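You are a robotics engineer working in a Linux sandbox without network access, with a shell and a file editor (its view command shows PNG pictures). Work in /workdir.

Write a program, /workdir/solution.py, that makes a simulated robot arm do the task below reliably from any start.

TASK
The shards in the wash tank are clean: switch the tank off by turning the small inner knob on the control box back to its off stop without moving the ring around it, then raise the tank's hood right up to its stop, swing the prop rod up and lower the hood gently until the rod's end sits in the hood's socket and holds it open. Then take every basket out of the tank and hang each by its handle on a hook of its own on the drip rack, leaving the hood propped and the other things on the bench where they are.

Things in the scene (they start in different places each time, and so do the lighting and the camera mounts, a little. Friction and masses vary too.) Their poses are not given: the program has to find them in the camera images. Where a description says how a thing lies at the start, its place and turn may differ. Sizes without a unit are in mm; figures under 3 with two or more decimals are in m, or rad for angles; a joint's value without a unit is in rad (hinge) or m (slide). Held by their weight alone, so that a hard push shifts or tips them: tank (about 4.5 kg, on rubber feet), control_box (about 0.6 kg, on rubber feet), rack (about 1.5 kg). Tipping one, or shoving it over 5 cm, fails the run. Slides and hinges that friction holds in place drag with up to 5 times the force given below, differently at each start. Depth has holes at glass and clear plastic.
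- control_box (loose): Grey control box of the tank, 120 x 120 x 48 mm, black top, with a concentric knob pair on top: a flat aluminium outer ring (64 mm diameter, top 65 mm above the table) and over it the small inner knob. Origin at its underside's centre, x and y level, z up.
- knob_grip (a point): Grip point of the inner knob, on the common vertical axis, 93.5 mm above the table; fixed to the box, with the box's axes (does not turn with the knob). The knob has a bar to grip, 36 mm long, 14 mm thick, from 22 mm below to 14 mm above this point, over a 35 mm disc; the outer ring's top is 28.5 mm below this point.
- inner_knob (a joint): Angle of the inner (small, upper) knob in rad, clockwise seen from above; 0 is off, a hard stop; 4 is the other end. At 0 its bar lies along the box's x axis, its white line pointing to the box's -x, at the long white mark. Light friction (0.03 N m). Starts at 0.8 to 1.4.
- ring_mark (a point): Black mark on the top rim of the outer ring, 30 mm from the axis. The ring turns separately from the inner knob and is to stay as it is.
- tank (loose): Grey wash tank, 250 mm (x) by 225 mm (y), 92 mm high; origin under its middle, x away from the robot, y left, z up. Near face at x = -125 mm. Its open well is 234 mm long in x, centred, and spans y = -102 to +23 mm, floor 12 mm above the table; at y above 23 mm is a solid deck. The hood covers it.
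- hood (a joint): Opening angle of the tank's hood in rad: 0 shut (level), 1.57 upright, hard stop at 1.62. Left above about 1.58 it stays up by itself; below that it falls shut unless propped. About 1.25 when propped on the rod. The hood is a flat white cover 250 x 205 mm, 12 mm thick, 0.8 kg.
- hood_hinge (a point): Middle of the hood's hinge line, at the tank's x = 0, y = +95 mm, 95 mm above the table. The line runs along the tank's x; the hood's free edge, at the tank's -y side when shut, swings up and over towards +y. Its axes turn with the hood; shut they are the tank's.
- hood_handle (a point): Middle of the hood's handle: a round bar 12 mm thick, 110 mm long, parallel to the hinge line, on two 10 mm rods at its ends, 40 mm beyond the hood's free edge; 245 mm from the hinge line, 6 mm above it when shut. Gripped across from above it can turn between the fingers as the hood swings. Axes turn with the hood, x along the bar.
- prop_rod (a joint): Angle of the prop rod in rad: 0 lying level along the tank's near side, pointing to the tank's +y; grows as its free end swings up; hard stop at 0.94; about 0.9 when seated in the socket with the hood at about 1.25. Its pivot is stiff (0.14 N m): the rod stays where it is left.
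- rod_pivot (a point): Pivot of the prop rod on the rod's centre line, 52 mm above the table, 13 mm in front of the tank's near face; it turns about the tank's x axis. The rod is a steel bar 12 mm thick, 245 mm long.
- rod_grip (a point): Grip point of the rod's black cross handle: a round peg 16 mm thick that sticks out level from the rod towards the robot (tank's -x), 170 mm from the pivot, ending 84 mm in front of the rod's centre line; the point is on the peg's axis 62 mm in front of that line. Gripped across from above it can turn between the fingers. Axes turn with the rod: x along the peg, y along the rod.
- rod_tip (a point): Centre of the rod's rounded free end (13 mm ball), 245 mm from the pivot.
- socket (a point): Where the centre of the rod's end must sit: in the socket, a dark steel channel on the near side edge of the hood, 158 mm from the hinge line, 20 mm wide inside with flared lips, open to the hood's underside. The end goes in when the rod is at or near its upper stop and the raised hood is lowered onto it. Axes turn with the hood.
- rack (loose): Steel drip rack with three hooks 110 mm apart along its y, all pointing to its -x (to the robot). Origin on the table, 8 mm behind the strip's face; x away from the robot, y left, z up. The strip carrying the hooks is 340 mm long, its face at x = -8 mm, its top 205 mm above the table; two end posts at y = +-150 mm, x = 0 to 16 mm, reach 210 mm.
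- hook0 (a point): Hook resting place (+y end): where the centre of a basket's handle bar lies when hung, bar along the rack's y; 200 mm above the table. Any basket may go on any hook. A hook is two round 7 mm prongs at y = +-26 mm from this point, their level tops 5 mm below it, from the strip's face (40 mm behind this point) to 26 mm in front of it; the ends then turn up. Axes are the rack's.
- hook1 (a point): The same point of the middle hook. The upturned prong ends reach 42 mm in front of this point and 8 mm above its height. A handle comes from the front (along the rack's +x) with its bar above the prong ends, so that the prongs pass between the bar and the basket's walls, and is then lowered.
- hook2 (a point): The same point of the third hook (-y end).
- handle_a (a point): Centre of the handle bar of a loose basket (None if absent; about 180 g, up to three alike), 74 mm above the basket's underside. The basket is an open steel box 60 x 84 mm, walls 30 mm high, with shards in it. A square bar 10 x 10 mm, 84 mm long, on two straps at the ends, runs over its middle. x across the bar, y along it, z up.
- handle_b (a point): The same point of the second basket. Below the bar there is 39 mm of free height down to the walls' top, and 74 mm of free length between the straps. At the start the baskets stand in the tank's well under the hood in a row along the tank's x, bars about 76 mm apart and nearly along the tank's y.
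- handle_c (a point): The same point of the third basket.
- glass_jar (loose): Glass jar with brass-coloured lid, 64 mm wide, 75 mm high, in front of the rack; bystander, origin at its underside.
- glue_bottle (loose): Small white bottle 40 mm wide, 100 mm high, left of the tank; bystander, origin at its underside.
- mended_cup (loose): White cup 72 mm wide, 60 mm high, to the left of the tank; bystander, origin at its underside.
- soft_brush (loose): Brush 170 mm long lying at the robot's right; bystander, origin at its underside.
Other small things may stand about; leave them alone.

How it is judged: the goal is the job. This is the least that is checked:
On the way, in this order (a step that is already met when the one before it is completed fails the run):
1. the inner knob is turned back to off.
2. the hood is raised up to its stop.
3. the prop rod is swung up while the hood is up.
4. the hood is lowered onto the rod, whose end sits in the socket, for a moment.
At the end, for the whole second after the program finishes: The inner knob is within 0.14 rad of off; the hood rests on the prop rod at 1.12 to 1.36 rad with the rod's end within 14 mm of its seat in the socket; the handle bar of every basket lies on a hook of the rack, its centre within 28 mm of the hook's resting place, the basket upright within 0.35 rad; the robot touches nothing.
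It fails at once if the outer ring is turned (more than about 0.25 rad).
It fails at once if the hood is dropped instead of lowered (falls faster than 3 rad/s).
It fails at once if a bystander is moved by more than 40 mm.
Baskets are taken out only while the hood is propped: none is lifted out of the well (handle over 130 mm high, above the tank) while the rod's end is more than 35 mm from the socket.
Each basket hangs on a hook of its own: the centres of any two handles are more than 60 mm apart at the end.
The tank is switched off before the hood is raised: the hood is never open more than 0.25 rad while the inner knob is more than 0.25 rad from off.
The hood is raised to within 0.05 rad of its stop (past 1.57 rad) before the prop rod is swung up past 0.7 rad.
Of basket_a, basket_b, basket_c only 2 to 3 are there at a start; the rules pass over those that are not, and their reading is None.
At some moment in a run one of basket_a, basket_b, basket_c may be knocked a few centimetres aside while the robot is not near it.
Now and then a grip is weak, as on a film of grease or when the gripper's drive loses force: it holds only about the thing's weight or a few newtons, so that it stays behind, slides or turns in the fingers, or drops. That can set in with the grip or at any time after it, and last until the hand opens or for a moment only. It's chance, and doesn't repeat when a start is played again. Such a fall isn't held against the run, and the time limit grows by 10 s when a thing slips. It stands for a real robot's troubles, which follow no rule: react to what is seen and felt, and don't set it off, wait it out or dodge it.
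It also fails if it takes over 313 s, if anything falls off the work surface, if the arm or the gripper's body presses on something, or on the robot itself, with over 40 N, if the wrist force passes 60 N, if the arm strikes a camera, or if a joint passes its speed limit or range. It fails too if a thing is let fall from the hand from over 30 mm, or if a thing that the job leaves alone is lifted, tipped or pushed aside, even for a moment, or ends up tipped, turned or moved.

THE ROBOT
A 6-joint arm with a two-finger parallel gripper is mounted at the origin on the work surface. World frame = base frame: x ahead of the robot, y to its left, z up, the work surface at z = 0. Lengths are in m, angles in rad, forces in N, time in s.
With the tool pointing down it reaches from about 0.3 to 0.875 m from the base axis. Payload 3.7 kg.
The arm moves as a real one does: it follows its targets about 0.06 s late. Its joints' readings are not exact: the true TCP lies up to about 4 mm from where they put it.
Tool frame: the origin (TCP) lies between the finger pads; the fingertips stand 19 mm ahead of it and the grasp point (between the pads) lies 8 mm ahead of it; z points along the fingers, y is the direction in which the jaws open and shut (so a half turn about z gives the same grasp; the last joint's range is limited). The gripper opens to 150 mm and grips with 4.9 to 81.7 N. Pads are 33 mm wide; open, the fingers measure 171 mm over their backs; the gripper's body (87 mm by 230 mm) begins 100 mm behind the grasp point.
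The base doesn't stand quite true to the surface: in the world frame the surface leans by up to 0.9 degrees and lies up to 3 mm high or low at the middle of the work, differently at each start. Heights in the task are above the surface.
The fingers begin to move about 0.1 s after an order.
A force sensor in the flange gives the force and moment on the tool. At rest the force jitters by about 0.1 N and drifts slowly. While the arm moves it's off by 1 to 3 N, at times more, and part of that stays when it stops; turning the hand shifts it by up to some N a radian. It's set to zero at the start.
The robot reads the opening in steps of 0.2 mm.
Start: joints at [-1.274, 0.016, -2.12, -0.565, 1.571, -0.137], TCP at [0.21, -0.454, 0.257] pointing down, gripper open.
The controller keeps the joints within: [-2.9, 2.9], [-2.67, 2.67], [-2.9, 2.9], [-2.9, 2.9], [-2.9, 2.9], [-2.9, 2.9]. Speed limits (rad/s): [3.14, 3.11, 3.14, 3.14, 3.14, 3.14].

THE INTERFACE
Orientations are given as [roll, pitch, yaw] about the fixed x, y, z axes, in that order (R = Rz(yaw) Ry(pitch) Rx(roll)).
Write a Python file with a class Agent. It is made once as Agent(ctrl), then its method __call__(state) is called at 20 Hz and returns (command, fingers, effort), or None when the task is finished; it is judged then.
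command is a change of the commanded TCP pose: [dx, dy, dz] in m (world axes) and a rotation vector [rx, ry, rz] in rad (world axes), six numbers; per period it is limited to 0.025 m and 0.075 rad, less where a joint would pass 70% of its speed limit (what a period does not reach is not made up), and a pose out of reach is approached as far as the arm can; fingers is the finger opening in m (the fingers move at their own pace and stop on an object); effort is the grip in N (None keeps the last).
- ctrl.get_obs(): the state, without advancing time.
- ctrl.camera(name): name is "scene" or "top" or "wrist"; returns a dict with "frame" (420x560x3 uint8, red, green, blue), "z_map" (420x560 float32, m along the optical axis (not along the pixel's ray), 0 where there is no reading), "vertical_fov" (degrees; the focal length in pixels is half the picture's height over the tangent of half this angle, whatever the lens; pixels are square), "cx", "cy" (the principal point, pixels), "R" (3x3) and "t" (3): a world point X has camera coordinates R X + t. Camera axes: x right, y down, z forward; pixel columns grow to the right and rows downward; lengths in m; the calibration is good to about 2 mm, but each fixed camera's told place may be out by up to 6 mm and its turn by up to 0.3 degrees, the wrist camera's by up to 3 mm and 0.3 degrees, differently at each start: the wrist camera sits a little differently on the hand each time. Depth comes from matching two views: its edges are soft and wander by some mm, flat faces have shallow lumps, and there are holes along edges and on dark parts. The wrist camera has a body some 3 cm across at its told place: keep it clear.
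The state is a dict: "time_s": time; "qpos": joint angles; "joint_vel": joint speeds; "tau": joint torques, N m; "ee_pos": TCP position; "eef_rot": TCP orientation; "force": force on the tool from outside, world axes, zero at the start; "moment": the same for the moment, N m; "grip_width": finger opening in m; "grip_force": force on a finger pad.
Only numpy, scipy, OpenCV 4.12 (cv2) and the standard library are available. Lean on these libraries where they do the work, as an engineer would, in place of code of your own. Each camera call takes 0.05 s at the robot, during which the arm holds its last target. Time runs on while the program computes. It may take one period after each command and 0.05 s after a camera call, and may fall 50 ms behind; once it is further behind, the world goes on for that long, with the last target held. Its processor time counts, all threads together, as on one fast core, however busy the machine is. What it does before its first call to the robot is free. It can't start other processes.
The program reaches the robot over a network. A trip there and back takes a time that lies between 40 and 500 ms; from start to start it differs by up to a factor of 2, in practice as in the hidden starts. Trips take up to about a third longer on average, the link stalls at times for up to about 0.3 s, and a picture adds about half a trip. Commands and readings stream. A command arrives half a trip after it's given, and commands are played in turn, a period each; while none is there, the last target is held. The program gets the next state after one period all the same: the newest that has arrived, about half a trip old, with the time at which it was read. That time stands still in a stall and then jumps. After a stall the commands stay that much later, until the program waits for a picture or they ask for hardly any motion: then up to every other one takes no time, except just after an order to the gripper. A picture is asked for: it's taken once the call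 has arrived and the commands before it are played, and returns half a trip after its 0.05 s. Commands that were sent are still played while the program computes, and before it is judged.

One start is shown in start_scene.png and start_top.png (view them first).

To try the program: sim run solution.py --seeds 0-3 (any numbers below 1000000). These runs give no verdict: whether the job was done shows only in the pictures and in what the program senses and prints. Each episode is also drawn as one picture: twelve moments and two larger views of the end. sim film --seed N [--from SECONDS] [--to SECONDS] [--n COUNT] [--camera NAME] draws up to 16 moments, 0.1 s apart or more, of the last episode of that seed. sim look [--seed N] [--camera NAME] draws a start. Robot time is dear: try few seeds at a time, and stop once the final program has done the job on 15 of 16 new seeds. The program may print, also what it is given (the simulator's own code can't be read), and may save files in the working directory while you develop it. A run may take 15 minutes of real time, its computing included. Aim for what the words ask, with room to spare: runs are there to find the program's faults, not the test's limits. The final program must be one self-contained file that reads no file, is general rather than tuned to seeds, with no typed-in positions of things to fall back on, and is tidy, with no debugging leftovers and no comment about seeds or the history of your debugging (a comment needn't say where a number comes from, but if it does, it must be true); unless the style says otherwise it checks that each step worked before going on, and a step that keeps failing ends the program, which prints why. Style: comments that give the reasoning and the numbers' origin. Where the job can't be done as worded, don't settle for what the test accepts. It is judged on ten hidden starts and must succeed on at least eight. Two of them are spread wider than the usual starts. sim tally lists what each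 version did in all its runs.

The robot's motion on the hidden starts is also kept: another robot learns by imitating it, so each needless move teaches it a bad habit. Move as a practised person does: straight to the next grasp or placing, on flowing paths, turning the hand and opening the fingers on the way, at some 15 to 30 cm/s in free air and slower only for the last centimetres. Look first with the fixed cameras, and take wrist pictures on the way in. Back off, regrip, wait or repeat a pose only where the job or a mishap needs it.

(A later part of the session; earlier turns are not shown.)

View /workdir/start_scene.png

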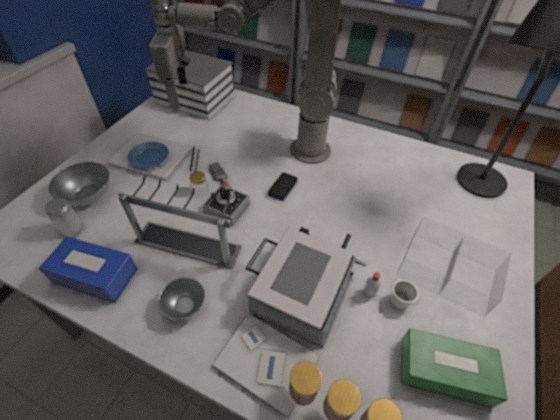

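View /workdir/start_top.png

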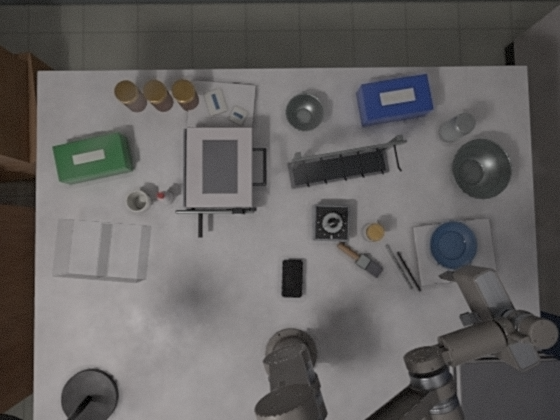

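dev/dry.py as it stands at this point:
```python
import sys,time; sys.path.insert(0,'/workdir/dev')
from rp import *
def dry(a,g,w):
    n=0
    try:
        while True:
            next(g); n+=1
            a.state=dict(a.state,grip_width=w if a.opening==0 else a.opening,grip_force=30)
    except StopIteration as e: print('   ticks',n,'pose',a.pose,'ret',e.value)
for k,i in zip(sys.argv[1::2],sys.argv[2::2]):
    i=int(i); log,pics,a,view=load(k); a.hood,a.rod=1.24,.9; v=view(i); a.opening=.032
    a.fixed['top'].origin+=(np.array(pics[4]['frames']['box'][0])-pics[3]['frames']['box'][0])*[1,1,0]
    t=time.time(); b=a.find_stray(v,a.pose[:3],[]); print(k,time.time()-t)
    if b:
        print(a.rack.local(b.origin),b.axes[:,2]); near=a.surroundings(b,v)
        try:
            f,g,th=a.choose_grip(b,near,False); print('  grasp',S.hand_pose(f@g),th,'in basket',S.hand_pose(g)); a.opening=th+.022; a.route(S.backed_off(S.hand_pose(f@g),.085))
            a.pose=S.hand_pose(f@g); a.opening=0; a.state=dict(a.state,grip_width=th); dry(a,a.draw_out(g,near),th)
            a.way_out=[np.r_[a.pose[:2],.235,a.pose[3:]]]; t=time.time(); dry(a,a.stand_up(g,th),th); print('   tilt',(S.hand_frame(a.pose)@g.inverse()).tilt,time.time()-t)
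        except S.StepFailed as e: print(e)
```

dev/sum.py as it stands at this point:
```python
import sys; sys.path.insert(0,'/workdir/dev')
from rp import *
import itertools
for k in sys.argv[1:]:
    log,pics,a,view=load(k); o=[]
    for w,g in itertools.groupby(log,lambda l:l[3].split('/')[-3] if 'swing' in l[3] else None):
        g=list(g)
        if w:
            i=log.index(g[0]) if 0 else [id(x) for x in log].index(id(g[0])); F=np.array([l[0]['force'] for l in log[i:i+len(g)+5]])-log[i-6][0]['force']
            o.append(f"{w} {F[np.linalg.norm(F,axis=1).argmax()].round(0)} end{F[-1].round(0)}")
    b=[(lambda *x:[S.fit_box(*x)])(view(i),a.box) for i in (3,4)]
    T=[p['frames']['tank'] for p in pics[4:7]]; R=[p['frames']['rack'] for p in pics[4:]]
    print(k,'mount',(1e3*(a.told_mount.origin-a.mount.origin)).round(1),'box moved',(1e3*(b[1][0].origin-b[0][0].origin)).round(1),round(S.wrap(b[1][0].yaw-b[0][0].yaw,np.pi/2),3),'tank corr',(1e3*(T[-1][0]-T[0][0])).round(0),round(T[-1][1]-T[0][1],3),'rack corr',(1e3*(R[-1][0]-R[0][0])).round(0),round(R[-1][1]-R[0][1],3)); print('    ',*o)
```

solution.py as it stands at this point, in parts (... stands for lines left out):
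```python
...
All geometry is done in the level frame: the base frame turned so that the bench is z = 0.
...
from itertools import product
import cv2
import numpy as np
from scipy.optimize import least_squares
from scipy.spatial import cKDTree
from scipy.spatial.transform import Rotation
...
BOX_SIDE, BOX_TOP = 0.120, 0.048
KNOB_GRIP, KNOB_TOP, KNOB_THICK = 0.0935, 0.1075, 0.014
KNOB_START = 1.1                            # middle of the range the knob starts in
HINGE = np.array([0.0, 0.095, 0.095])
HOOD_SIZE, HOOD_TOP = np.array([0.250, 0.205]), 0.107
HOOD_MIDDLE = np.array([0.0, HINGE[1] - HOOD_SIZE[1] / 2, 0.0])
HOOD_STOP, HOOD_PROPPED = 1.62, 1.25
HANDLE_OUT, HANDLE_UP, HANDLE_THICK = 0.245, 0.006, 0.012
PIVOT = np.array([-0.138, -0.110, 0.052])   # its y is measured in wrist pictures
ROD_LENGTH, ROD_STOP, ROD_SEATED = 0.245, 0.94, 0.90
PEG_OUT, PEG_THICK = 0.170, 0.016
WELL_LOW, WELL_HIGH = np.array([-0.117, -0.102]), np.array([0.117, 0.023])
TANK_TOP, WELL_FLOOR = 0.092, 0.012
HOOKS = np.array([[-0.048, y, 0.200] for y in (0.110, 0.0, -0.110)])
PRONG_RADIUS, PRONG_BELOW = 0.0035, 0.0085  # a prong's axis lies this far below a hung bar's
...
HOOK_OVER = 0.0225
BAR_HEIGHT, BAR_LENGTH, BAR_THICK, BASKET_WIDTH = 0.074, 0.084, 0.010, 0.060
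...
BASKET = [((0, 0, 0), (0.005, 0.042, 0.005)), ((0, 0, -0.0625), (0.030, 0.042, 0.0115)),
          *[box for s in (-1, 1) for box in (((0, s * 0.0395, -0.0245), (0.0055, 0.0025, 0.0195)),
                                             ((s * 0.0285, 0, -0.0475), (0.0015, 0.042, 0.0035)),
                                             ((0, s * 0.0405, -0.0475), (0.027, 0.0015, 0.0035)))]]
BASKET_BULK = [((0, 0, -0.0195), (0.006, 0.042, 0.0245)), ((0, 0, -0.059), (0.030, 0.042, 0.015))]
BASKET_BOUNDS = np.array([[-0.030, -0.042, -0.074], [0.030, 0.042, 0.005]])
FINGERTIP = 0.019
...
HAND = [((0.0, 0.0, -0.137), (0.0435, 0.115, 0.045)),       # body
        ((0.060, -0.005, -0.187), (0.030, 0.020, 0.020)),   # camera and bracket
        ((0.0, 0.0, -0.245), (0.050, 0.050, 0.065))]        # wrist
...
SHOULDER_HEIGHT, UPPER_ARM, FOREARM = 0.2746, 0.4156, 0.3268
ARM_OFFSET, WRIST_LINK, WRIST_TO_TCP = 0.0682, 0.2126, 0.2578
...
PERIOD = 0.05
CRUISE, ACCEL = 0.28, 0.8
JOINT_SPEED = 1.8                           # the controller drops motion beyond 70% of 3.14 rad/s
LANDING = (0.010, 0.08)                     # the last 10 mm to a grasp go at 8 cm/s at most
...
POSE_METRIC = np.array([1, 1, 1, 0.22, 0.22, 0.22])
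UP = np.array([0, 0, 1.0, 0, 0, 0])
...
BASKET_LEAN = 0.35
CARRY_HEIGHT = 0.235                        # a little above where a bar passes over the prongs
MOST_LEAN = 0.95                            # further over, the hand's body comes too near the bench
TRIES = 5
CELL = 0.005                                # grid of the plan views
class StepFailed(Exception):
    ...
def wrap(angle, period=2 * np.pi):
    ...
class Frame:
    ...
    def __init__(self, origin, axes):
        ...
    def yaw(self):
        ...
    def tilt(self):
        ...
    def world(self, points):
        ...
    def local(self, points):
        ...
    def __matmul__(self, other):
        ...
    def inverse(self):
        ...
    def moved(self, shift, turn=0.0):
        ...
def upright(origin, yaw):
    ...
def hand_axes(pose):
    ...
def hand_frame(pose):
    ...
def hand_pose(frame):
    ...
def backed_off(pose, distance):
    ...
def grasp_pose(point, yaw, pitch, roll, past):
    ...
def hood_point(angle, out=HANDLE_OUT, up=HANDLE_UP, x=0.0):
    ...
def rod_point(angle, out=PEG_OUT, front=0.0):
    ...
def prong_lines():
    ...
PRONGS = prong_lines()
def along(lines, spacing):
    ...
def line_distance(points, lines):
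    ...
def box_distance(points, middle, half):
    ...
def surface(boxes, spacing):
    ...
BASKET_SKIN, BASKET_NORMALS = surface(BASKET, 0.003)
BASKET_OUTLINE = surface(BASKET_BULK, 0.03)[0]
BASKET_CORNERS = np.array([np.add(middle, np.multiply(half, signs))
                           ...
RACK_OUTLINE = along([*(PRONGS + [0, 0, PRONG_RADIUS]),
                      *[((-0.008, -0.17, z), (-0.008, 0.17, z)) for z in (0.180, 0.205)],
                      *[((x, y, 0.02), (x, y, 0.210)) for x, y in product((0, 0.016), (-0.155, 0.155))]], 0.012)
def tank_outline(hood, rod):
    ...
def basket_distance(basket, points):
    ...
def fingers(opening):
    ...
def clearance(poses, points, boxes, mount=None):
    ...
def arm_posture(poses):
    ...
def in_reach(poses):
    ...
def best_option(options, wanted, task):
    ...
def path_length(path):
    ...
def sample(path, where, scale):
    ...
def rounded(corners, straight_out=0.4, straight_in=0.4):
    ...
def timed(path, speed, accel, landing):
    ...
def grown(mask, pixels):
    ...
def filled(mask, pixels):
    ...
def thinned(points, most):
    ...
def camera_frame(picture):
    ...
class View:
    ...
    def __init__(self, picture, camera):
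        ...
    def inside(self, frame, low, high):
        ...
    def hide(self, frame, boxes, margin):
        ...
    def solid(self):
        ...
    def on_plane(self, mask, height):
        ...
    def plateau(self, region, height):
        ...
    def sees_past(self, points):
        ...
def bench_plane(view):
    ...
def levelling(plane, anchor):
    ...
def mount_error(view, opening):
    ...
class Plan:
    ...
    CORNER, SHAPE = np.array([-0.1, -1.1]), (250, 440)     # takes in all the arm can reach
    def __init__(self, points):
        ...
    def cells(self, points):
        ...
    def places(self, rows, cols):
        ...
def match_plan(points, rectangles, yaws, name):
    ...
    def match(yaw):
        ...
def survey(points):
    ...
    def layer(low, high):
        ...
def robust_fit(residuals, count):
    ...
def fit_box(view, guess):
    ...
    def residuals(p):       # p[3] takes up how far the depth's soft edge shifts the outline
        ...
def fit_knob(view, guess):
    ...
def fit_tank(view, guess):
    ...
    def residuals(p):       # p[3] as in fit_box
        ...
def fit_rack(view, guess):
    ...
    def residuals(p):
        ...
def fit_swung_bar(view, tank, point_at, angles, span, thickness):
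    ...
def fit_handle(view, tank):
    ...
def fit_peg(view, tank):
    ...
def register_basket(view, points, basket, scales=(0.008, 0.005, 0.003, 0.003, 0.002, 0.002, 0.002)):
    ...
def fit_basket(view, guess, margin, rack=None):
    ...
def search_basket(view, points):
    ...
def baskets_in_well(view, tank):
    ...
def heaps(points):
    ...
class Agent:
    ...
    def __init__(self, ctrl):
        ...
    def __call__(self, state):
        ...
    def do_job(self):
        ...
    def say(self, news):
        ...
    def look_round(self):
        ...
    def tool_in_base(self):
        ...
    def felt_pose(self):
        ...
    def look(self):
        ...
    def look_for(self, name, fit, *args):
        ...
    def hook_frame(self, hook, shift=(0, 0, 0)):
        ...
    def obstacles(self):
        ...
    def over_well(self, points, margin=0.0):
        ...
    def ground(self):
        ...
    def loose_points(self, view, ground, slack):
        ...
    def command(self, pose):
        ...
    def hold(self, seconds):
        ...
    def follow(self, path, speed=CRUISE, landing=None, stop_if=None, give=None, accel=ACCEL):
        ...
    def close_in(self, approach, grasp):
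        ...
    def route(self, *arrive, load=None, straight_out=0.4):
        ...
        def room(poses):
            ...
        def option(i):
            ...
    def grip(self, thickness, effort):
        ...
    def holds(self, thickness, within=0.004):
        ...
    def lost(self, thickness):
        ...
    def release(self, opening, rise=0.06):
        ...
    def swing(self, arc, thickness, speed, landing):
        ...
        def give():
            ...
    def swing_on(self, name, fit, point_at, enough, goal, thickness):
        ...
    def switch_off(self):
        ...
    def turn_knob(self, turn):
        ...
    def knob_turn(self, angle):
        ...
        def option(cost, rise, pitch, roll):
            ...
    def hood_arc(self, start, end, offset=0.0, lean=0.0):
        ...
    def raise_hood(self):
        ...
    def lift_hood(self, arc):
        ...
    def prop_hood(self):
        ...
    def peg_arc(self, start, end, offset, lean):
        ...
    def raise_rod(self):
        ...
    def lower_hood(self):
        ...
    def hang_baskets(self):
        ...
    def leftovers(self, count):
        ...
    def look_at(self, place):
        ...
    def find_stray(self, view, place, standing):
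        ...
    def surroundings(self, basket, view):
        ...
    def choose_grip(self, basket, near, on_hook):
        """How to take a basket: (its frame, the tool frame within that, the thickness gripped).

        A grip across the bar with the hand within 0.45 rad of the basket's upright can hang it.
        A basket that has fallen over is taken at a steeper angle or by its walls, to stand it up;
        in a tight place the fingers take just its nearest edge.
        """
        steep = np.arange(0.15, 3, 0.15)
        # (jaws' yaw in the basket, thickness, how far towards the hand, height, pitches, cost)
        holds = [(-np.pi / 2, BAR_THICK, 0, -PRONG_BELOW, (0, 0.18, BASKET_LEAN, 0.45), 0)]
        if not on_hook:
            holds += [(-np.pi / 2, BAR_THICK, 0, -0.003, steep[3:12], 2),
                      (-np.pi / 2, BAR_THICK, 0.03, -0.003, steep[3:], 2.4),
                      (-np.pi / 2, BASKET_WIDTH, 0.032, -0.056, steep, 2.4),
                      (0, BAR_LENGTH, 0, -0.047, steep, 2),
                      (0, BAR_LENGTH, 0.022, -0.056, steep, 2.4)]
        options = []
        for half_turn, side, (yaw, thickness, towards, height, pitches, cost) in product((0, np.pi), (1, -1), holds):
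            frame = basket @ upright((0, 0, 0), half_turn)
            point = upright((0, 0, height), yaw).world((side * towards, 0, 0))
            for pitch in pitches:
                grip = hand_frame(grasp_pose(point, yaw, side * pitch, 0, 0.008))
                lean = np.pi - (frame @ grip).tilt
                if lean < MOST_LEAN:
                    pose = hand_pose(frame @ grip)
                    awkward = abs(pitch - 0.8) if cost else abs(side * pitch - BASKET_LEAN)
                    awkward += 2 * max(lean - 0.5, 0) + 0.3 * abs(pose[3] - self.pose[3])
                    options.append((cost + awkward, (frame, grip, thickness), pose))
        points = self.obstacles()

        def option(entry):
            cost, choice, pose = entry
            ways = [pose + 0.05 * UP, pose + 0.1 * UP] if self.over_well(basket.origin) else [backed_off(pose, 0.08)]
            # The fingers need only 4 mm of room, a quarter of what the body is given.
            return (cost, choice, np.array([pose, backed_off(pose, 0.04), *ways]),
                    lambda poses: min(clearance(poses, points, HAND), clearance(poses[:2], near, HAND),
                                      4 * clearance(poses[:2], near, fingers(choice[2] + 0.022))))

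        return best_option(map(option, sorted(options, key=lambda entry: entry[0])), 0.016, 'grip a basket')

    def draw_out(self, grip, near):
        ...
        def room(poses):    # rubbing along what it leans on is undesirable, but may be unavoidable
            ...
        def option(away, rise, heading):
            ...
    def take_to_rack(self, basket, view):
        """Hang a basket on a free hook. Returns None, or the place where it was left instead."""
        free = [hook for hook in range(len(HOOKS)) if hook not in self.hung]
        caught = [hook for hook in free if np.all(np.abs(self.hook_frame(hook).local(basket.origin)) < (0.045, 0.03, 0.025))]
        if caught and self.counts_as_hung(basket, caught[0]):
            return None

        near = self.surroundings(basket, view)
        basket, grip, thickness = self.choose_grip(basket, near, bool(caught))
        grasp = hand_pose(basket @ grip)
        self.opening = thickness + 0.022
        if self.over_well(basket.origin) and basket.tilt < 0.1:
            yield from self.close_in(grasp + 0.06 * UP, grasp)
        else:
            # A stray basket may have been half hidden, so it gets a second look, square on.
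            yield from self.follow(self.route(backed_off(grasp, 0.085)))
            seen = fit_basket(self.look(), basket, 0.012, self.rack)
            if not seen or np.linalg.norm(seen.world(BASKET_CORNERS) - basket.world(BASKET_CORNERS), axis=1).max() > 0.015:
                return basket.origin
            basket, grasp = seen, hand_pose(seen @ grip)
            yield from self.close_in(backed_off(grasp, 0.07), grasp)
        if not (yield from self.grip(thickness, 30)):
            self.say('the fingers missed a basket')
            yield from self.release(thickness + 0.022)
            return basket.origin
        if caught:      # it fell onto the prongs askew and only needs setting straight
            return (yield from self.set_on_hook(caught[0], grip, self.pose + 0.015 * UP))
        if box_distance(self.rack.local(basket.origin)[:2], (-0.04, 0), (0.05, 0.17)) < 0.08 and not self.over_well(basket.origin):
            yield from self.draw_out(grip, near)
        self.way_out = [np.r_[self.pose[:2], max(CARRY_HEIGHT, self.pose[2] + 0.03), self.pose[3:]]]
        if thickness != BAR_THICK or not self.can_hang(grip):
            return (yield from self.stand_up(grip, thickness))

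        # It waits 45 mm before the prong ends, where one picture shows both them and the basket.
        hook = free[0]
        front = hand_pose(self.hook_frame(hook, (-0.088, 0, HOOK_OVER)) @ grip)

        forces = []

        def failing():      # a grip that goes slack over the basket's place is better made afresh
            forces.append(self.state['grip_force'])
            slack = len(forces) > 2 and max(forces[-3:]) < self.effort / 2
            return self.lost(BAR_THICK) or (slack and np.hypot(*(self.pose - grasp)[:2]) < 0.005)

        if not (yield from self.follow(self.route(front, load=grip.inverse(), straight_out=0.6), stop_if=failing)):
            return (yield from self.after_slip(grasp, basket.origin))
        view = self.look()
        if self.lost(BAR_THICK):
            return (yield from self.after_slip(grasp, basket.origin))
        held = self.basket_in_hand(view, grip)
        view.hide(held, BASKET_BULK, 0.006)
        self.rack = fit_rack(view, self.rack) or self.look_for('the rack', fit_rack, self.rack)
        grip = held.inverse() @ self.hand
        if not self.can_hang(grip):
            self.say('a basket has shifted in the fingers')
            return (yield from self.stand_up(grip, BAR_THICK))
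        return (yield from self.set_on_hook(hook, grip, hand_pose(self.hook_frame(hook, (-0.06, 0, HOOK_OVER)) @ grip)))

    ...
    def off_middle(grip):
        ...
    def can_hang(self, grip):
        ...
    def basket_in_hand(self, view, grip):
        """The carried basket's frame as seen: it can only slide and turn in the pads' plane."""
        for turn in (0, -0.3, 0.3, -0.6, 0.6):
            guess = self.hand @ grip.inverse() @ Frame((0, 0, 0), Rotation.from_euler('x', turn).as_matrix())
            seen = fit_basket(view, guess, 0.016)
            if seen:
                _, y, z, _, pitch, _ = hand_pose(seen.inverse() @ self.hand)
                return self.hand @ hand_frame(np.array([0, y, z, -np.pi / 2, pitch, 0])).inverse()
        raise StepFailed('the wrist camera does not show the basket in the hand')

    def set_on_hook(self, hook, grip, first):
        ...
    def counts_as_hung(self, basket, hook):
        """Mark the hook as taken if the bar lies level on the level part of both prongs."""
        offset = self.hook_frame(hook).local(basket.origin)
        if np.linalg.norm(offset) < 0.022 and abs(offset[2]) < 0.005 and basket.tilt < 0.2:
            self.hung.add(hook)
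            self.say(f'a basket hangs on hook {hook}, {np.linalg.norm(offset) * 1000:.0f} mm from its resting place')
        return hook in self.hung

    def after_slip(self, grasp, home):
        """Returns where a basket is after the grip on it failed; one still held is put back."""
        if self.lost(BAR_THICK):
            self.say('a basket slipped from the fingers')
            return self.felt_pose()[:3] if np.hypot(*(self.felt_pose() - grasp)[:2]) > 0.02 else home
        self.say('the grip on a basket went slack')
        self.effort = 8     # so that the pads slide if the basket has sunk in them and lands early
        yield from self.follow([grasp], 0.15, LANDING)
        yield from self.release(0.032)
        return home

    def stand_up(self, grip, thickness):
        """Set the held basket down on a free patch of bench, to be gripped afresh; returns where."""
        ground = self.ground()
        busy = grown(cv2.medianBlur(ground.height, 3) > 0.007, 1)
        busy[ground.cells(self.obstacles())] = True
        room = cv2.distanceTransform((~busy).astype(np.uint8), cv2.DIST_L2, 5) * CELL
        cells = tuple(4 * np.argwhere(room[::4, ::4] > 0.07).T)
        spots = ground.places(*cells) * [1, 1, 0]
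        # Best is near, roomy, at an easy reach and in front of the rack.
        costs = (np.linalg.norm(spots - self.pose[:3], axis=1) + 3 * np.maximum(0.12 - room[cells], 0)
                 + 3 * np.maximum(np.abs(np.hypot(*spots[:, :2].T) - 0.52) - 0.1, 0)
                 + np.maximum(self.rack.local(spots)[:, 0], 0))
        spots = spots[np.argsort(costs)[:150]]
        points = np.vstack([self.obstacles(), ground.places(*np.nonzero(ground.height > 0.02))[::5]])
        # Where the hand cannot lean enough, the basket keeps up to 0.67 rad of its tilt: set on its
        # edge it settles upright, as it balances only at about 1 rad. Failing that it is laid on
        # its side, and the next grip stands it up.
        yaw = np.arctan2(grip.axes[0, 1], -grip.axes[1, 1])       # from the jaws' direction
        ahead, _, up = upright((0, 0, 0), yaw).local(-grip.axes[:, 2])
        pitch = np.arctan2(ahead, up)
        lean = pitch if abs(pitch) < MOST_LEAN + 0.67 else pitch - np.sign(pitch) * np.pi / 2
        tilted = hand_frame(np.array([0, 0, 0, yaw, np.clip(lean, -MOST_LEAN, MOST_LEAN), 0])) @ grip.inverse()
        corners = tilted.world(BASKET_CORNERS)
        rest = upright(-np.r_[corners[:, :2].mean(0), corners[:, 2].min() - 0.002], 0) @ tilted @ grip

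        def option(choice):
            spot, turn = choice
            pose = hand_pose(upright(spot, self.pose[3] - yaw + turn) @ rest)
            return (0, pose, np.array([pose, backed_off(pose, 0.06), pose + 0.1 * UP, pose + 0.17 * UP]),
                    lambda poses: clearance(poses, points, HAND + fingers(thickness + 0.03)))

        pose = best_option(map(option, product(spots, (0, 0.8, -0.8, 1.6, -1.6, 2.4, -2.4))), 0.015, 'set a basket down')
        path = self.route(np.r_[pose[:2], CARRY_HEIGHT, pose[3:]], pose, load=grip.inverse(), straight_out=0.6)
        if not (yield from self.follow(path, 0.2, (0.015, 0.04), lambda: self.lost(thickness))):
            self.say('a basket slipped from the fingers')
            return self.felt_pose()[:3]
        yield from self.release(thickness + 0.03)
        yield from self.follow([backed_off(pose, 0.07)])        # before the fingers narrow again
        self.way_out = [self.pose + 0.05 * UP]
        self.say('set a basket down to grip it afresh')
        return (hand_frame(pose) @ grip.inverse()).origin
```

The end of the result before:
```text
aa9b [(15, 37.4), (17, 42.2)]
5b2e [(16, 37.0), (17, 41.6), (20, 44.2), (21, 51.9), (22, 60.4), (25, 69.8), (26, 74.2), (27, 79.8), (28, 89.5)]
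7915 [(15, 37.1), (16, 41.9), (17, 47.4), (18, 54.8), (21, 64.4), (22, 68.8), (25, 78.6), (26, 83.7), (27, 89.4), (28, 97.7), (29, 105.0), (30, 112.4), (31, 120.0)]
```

```bash
cd /workdir; python3 dev/dry.py aa9b 17 5b2e 20 5b2e 26 5b2e 28 7915 26 7915 27 7915 28; (cat dev/tamper.py; echo 'SALT=1; HINGES=False; RANGE=(12,42)') > dev/t1.py; dev/go 0,3,11 dev/t1.py
```

```text
 42.2 s: found a basket at [ 0.618 -0.106  0.041], tilted by 1.56 rad
aa9b 0.5539860725402832
[-0.0299  0.1334  0.0409] [0.3583 0.9336 0.0063]
the hand has no room to grip a basket
 44.2 s: found a basket at [0.492 0.115 0.03 ], tilted by 1.57 rad
5b2e 0.5737578868865967
[-0.0856  0.367   0.0296] [0.7905 0.6124 0.0006]
  grasp [ 0.4553  0.087   0.0405 -2.4825 -0.0701  0.0005] 0.084 in basket [ 0.011   0.     -0.0462  0.      1.5    -0.    ]
   ticks 13 pose [ 0.4153  0.087   0.0605 -2.4825 -0.0701  0.0005] ret None
 44.2 s: set a basket down to grip it afresh
   ticks 90 pose [ 0.3922  0.0305  0.0878 -1.6825  0.95    0.    ] ret [0.4023 0.1204 0.0808]
   tilt 0.549999999999999 0.09790706634521484
 74.2 s: found a basket at [ 0.582 -0.13   0.199], tilted by 0.02 rad
5b2e 0.6001491546630859
[-0.0475  0.1094  0.1997] [ 0.0235 -0.0085  0.9997]
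  grasp [ 0.5829 -0.1336  0.2012 -1.3487  0.3635 -0.0224] 0.01 in basket [ 0.     -0.0038  0.0018 -1.5708  0.35   -0.    ]
the hand has no room to draw a basket out
 89.5 s: found a basket at [ 0.747 -0.001  0.074], tilted by 0.01 rad
5b2e 0.6274986267089844
[0.1426 0.1983 0.0746] [-0.0015 -0.0049  1.    ]
  grasp [0.751  0.0002 0.0762 0.2861 0.3472 0.0045] 0.01 in basket [ 0.     -0.0038  0.0018 -1.5708  0.35   -0.    ]
   ticks 1 pose [0.751  0.0002 0.0762 0.2861 0.3472 0.0045] ret None
 89.5 s: set a basket down to grip it afresh
   ticks 78 pose [0.6329 0.0446 0.1436 1.0861 0.35   0.    ] ret [0.62  0.02  0.076]
   tilt 1.4901161193847656e-08 0.05111098289489746
 83.7 s: found a basket at [ 0.54  -0.149  0.199], tilted by 0.02 rad
7915 0.5396132469177246
[-0.0465  0.1105  0.1987] [-0.016   0.0151  0.9998]
  grasp [ 0.5409 -0.1521  0.2014 -1.2927  0.3311  0.0119] 0.01 in basket [ 0.     -0.0038  0.0018 -1.5708  0.35   -0.    ]
the hand has no room to draw a basket out
 89.4 s: found a basket at [ 0.586 -0.075  0.029], tilted by 1.57 rad
7915 0.5765295028686523
[0.0176 0.1683 0.0285] [ 0.5366 -0.8438 -0.003 ]
  grasp [ 0.559  -0.0336  0.0402 -1.0045 -0.2262  0.0007] 0.084 in basket [-0.0107  0.     -0.0495  3.1416 -1.3416  3.1416]
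   ticks 13 pose [ 0.5873 -0.0053  0.0602 -1.0045 -0.2262  0.0007] ret None
 89.4 s: set a basket down to grip it afresh
   ticks 71 pose [ 0.606   0.0421  0.1109 -1.0045 -0.2292 -0.    ] ret [ 0.6411 -0.0131  0.032 ]
   tilt 1.5707963267948966 0.05171942710876465
 97.7 s: found a basket at [ 0.62  -0.035  0.03 ], tilted by 1.57 rad
7915 0.5746145248413086
[0.0614 0.1972 0.0289] [ 0.4933 -0.8699 -0.0005]
  grasp [ 0.596   0.0061  0.0406 -1.0556 -0.0787  0.0081] 0.084 in basket [-0.011   0.     -0.0479  3.1416 -1.4916  3.1416]
   ticks 1 pose [ 0.596   0.0061  0.0406 -1.0556 -0.0787  0.0081] ret None
 97.7 s: set a basket down to grip it afresh
   ticks 73 pose [ 0.613   0.0323  0.1127 -1.0556 -0.0792 -0.    ] ret [ 0.6393 -0.0142  0.032 ]
   tilt 1.5707963267948963 0.048369407653808594
seed 0: stopped at 81.33 s: the force at the wrist passed 60 N (81.33 s, 3.71 s of it while the program computed)
  peaks (forces smoothed over 0.04 s; joint_speed as a share of its limit): {'wrist_N': 61.77, 'joint_speed': 0.52}
  printed:
      7.3 s: the knob is at -0.00 rad
     14.1 s: the hood is up at 1.618 rad
     20.5 s: the rod is up at 0.928 rad
     25.3 s: the hood rests at 1.236 rad
       INJECT ('b', 0) 30 31.1 [0.4567 0.0044 0.2289]
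     32.5 s: a basket slipped from the fingers
     33.5 s: found a basket at [ 0.408 -0.182  0.072], tilted by 0.02 rad
     41.1 s: set a basket down to grip it afresh
     42.4 s: found a basket at [ 0.42  -0.18   0.072], tilted by 0.01 rad
     45.8 s: found a basket at [ 0.352 -0.169  0.072], tilted by 0.02 rad
     53.1 s: a basket hangs on hook 0, 1 mm from its resting place
       INJECT ('b', 1) 37 58.8 [ 0.4428 -0.0433  0.2289]
     59.7 s: a basket slipped from the fingers
     60.8 s: found a basket at [ 0.433 -0.137  0.073], tilted by 0.02 rad
     67.6 s: a basket hangs on hook 1, 1 mm from its resting place
       INJECT ('b', 2) 33 73.3 [0.4737 0.0347 0.2311]
     74.3 s: a basket slipped from the fingers
     77.4 s: found a basket at [0.459 0.007 0.18 ], tilted by 0.02 rad
     80.8 s: the grip on a basket went slack
seed 3: ran (34.8 s, 0.32 s of it while the program computed)
  peaks (forces smoothed over 0.04 s; joint_speed as a share of its limit): {'wrist_N': 18.92, 'joint_speed': 0.59}
  printed:
      7.6 s: the knob is at -0.01 rad
     14.6 s: the hood is up at 1.622 rad
     21.4 s: the rod is up at 0.928 rad
     26.1 s: the hood rests at 1.236 rad
       INJECT ('b', 0) 34 32.0 [ 0.513  -0.1187  0.2249]
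    Stopped: the wrist camera does not show the basket in the hand.
    REC aa9b 32.4
seed 11: ran (33.36 s, 0.32 s of it while the program computed)
  peaks (forces smoothed over 0.04 s; joint_speed as a share of its limit): {'wrist_N': 21.13, 'joint_speed': 0.56}
  printed:
      7.0 s: the knob is at -0.01 rad
     13.9 s: the hood is up at 1.618 rad
     19.7 s: the rod is up at 0.910 rad
     24.6 s: the hood rests at 1.248 rad
       INJECT ('b', 0) 39 30.7 [ 0.5152 -0.2119  0.2245]
    Stopped: the wrist camera does not show the basket in the hand.
    REC 6031 31.0
seed 0 drawn, picture: /workdir/pics/film_33_0.png
seed 3 drawn, picture: /workdir/pics/film_33_3.png
seed 11 drawn, picture: /workdir/pics/film_33_11.png
3 run
```

```bash
cd /workdir; sim film --seed 0 --from 77.4 --to 81.3 --n 16 --camera wrist;  sim film --seed 0 --from 33.5 --to 46 --n 16 --camera scene
```

View /workdir/pics/part_2_0.png

View /workdir/pics/part_3_0.png

```text
picture: /workdir/pics/part_2_0.png
picture: /workdir/pics/part_3_0.png
```

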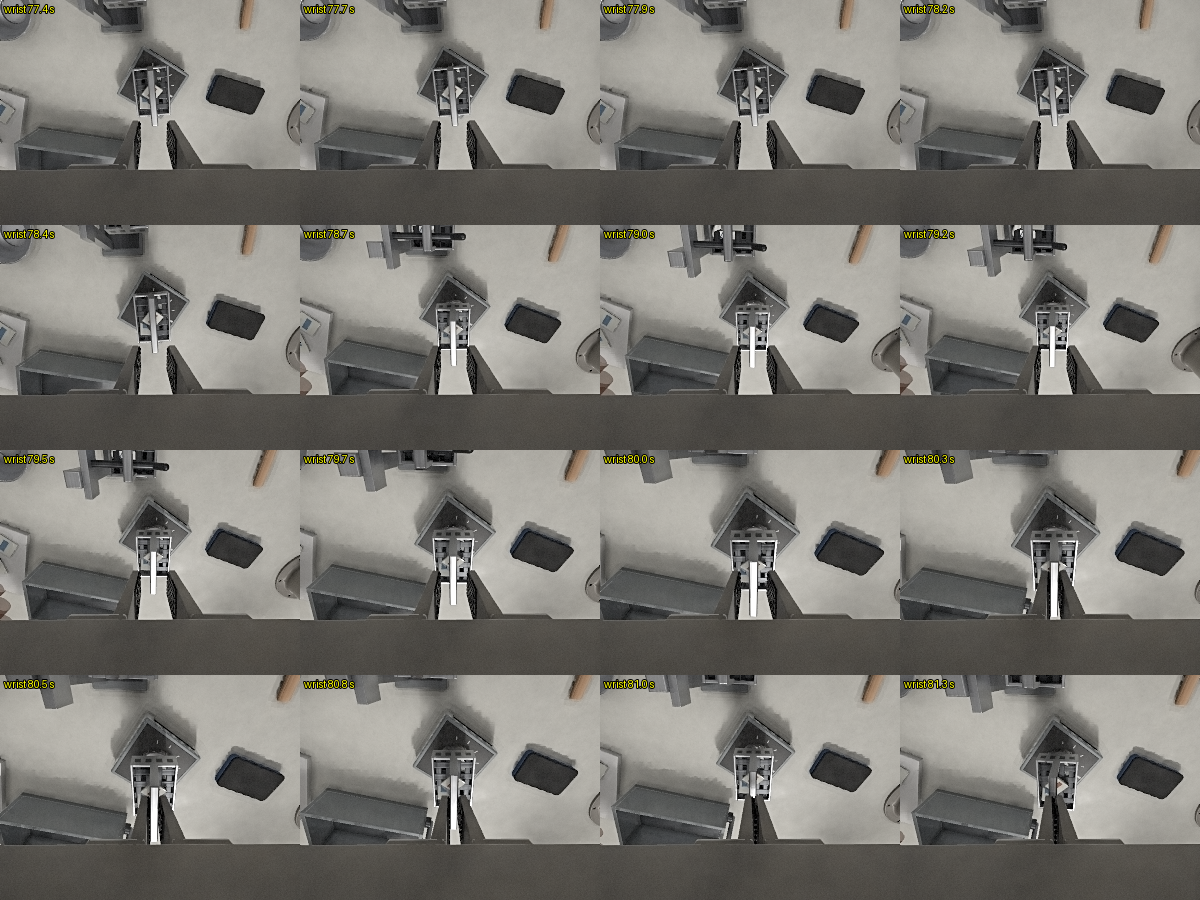

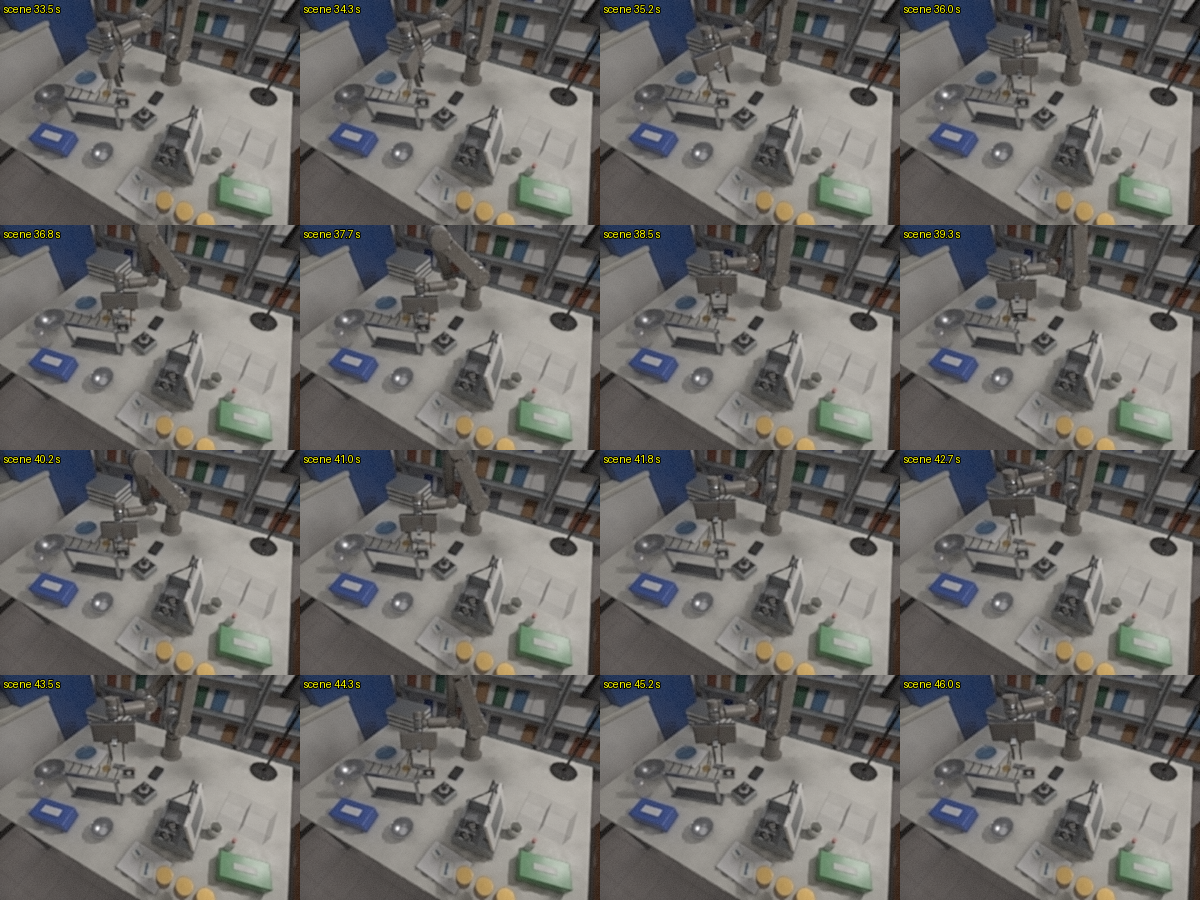

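```bash
cd /workdir; python3 - <<'E'
s=open('/workdir/solution.py').read()
def rep(a,b):
    global s
    assert s.count(a)==1,(s.count(a),a)
    s=s.replace(a,b)
def block(a,b,new):
    global s
    i=s.index(a); j=s.index(b,i); s=s[:i]+new+s[j:]
block("        forces = []\n","        view.hide(held,",'''        path = self.route(front, load=grip.inverse(), straight_out=0.6)
        if not (yield from self.follow(path, stop_if=lambda: self.lost(BAR_THICK))):
            return self.after_slip()
        view = self.look()
        if not self.holds(BAR_THICK):
            return self.after_slip()
        held = self.basket_in_hand(view, grip)
''')
block("    def after_slip(","    def stand_up",'''    def after_slip(self):
        """Returns where the basket fell: the newest reading is the one that showed it gone."""
        self.say('a basket slipped from the fingers')
        return self.felt_pose()[:3]

''')
rep("""            self.say('a basket slipped from the fingers')
            return self.felt_pose()[:3]
        yield from self.release(thickness + 0.03)""","""            return self.after_slip()
        yield from self.release(thickness + 0.03)""")
rep("        if not (yield from self.grip(thickness, 30)):","        # 20 N holds many times a basket's weight, yet slides well below the wrist's 60 N limit.\n        if not (yield from self.grip(thickness, 20)):")
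rep("""                    awkward += 2 * max(lean - 0.5, 0)""","""                    awkward += (pitch > MOST_LEAN + MOST_TILT) + 2 * max(lean - 0.5, 0)""")
rep("TRIES = 5\n","MOST_TILT = 0.67                            # a basket let go on its edge balances only at about 1 rad\nTRIES = 5\n")
rep("""        # Where the hand cannot lean enough, the basket keeps up to 0.67 rad of its tilt: set on its
        # edge it settles upright, as it balances only at about 1 rad. Failing that it is laid on
        # its side, and the next grip stands it up.""","""        # Where the hand cannot lean enough, the basket is set on its edge and settles upright.
        # Failing that it is laid on its side, and the next grip stands it up.""")
rep("MOST_LEAN + 0.67","MOST_LEAN + MOST_TILT")
rep("""        # Best is near, roomy, at an easy reach and in front of the rack.
        costs = (np.linalg.norm(spots - self.pose[:3], axis=1) + 3 * np.maximum(0.12 - room[cells], 0)
""","""        # Best is near, at an easy reach, in front of the rack and with room for the hand's body
        # (0.125 m from its axis at the corners) whichever way the next grip turns it.
        tall = self.obstacles()
        headroom = cKDTree(tall[tall[:, 2] > 0.12, :2]).query(spots[:, :2])[0]
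        costs = (np.linalg.norm(spots - self.pose[:3], axis=1) + 10 * np.maximum(0.14 - headroom, 0)
""")
rep("""        raise StepFailed('the wrist camera does not show the basket in the hand')""","""        return self.hand @ grip.inverse()""")
rep('''"""The carried basket's frame as seen: it can only slide and turn in the pads' plane."""''','''"""The carried basket's frame as seen, or else as gripped. It moves only in the pads' plane."""''')
open('/workdir/solution.py','w').write(s)
E
cat >> dev/sum.py <<'E'
    print('     peg',[(r:=S.fit_peg(view(i),a.tank)) and round(r[0],3) for i,p in enumerate(pics) if 'raise_rod' in p['where']],'handle',[(r:=S.fit_handle(view(i),a.tank)) and round(r[0],3) for i,p in enumerate(pics) if 'lift_hood' in p['where']],'knob looks',sum('turn_knob' in p['where'] for p in pics))
E
dev/go 0-1,3-4,6,9 | tee dev/out.txt; python3 dev/sum.py $(grep REC dev/out.txt | awk '{print $2}')
```

```text
seed 0: ran (58.27 s, 0.57 s of it while the program computed)
  peaks (forces smoothed over 0.04 s; joint_speed as a share of its limit): {'wrist_N': 22.11, 'joint_speed': 0.43}
  printed:
      7.3 s: the knob is at -0.01 rad
     14.3 s: the hood is up at 1.620 rad
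     20.0 s: the rod is up at 0.910 rad
     24.8 s: the hood rests at 1.236 rad
     33.6 s: a basket hangs on hook 0, 2 mm from its resting place
     38.2 s: a basket slipped from the fingers
     45.2 s: a basket hangs on hook 1, 2 mm from its resting place
     54.9 s: a basket hangs on hook 2, 2 mm from its resting place
     55.5 s: done, 3 baskets hang on the rack
    REC 7915 55.5
seed 1: ran (44.35 s, 0.49 s of it while the program computed)
  peaks (forces smoothed over 0.04 s; joint_speed as a share of its limit): {'wrist_N': 16.35, 'joint_speed': 0.43}
  printed:
      7.0 s: the knob is at -0.01 rad
     14.2 s: the hood is up at 1.620 rad
     20.0 s: the rod is up at 0.907 rad
     24.8 s: the hood rests at 1.238 rad
     33.0 s: a basket hangs on hook 0, 1 mm from its resting place
     41.0 s: a basket hangs on hook 1, 1 mm from its resting place
     41.6 s: done, 2 baskets hang on the rack
    REC 85cd 41.6
seed 3: ran (54.48 s, 0.55 s of it while the program computed)
  peaks (forces smoothed over 0.04 s; joint_speed as a share of its limit): {'wrist_N': 21.0, 'joint_speed': 0.59}
  printed:
      7.5 s: the knob is at -0.01 rad
     14.5 s: the hood is up at 1.624 rad
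     21.0 s: the rod is up at 0.928 rad
     25.8 s: the hood rests at 1.236 rad
     34.1 s: a basket hangs on hook 0, 1 mm from its resting place
     42.0 s: a basket hangs on hook 1, 1 mm from its resting place
     51.0 s: a basket hangs on hook 2, 1 mm from its resting place
     51.6 s: done, 3 baskets hang on the rack
    REC aa9b 51.6
seed 4: ran (41.63 s, 0.44 s of it while the program computed)
  peaks (forces smoothed over 0.04 s; joint_speed as a share of its limit): {'wrist_N': 22.42, 'joint_speed': 0.42}
  printed:
      6.4 s: the knob is at -0.01 rad
     13.0 s: the hood is up at 1.618 rad
     19.0 s: the rod is up at 0.925 rad
     23.6 s: the hood rests at 1.246 rad
     31.2 s: a basket hangs on hook 0, 1 mm from its resting place
     38.6 s: a basket hangs on hook 1, 1 mm from its resting place
     39.2 s: done, 2 baskets hang on the rack
    REC 6eee 39.2
seed 6: ran (40.57 s, 0.33 s of it while the program computed)
  peaks (forces smoothed over 0.04 s; joint_speed as a share of its limit): {'wrist_N': 25.84, 'joint_speed': 0.48}
  printed:
      6.0 s: the knob is at -0.01 rad
     12.8 s: the hood is up at 1.620 rad
     18.4 s: the rod is up at 0.913 rad
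     22.9 s: the hood rests at 1.242 rad
     30.5 s: a basket hangs on hook 0, 1 mm from its resting place
     37.7 s: a basket hangs on hook 1, 1 mm from its resting place
     38.3 s: done, 2 baskets hang on the rack
    REC 7b3f 38.3
seed 9: ran (52.19 s, 0.32 s of it while the program computed)
  peaks (forces smoothed over 0.04 s; joint_speed as a share of its limit): {'wrist_N': 25.53, 'joint_speed': 0.57}
  printed:
      6.8 s: the knob is at -0.02 rad
     13.7 s: the hood is up at 1.622 rad
     19.2 s: the rod is up at 0.913 rad
     24.0 s: the hood rests at 1.240 rad
     32.1 s: a basket hangs on hook 0, 1 mm from its resting place
     40.0 s: a basket hangs on hook 1, 1 mm from its resting place
     49.1 s: a basket hangs on hook 2, 1 mm from its resting place
     49.7 s: done, 3 baskets hang on the rack
    REC 928b 49.7
seed 0 drawn, picture: /workdir/pics/film_39_0.png
seed 1 drawn, picture: /workdir/pics/film_39_1.png
seed 3 drawn, picture: /workdir/pics/film_39_3.png
seed 4 drawn, picture: /workdir/pics/film_39_4.png
seed 6 drawn, picture: /workdir/pics/film_39_6.png
seed 9 drawn, picture: /workdir/pics/film_39_9.png
6 run
7915 mount [-2.5  0.1 -1.2] box moved [2.3 0.4 0.1] 0.008 tank corr [-2. -1.  1.] 0.017 rack corr [-2.  1.  1.] -0.001
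     lift_hood [-16. -11.  11.] end[-6. -1.  3.] raise_rod [  9.  -6. -12.] end[ 8.  0. -9.] lower_hood [7. 0. 2.] end[ 6. -0.  2.]
     peg [np.float64(-0.005), np.float64(0.91)] handle [np.float64(1.62)] knob looks 1
85cd mount [-1.9 -2.8 -0.9] box moved [ 2. -0.  0.] 0.013 tank corr [ 8.  1. -1.] 0.01 rack corr [ 2.  4. -0.] 0.008
     lift_hood [-10. -11.   8.] end[-6. -3.  2.] raise_rod [  8.  -5. -13.] end[ 9. -1. -9.] lower_hood [-3.  2.  7.] end[6. 1. 0.]
     peg [np.float64(-0.002), np.float64(0.907)] handle [np.float64(1.62)] knob looks 1
aa9b mount [-0.8 -0.7 -1.4] box moved [0.6 0.7 0.4] 0.013 tank corr [ 4. -5.  3.] -0.015 rack corr [1. 1. 1.] -0.002
     lift_hood [-13. -14.  12.] end[-6. -1.  6.] raise_rod [ 6.  7. -6.] end[-3.  6.  2.] lower_hood [-2. 14.  6.] end[0. 0. 1.]
     peg [np.float64(0.028), np.float64(0.847), np.float64(0.928)] handle [np.float64(1.624)] knob looks 1
6eee mount [-0.  -0.7  1.4] box moved [1.7 0.1 0. ] 0.012 tank corr [2. 1. 2.] 0.001 rack corr [-3.  4.  0.] -0.001
     lift_hood [-17. -10.   8.] end[-6. -1.  1.] raise_rod [ 7.  5. -5.] end[ 4.  4. -2.] lower_hood [9. 9. 1.] end[ 5. -1.  3.]
     peg [np.float64(0.028), np.float64(0.856), np.float64(0.925)] handle [np.float64(1.618)] knob looks 1
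7b3f mount [-1.2  0.3 -2.4] box moved [ 1.1 -0.3  0.5] 0.009 tank corr [-2. -1.  3.] -0.002 rack corr [-6.  7.  1.] -0.015
     lift_hood [-16. -10.  11.] end[-6. -0.  5.] raise_rod [ 11.  -6. -12.] end[ 7. -2. -9.] lower_hood [-3.  4.  6.] end[ 3.  1. -0.]
     peg [np.float64(0.025), np.float64(0.913)] handle [np.float64(1.62)] knob looks 1
928b mount [-0.8  0.5 -1.2] box moved [0.8 0.3 0.2] 0.0 tank corr [ 4. -2.  2.] -0.002 rack corr [1. 4. 0.] -0.016
     lift_hood [ -9. -13.   9.] end[-5. -3.  7.] raise_rod [  8.  -6. -11.] end[ 8. -0. -8.] lower_hood [-7.  2.  8.] end[ 0.  1. -0.]
     peg [np.float64(0.025), np.float64(0.913)] handle [np.float64(1.622)] knob looks 1
```

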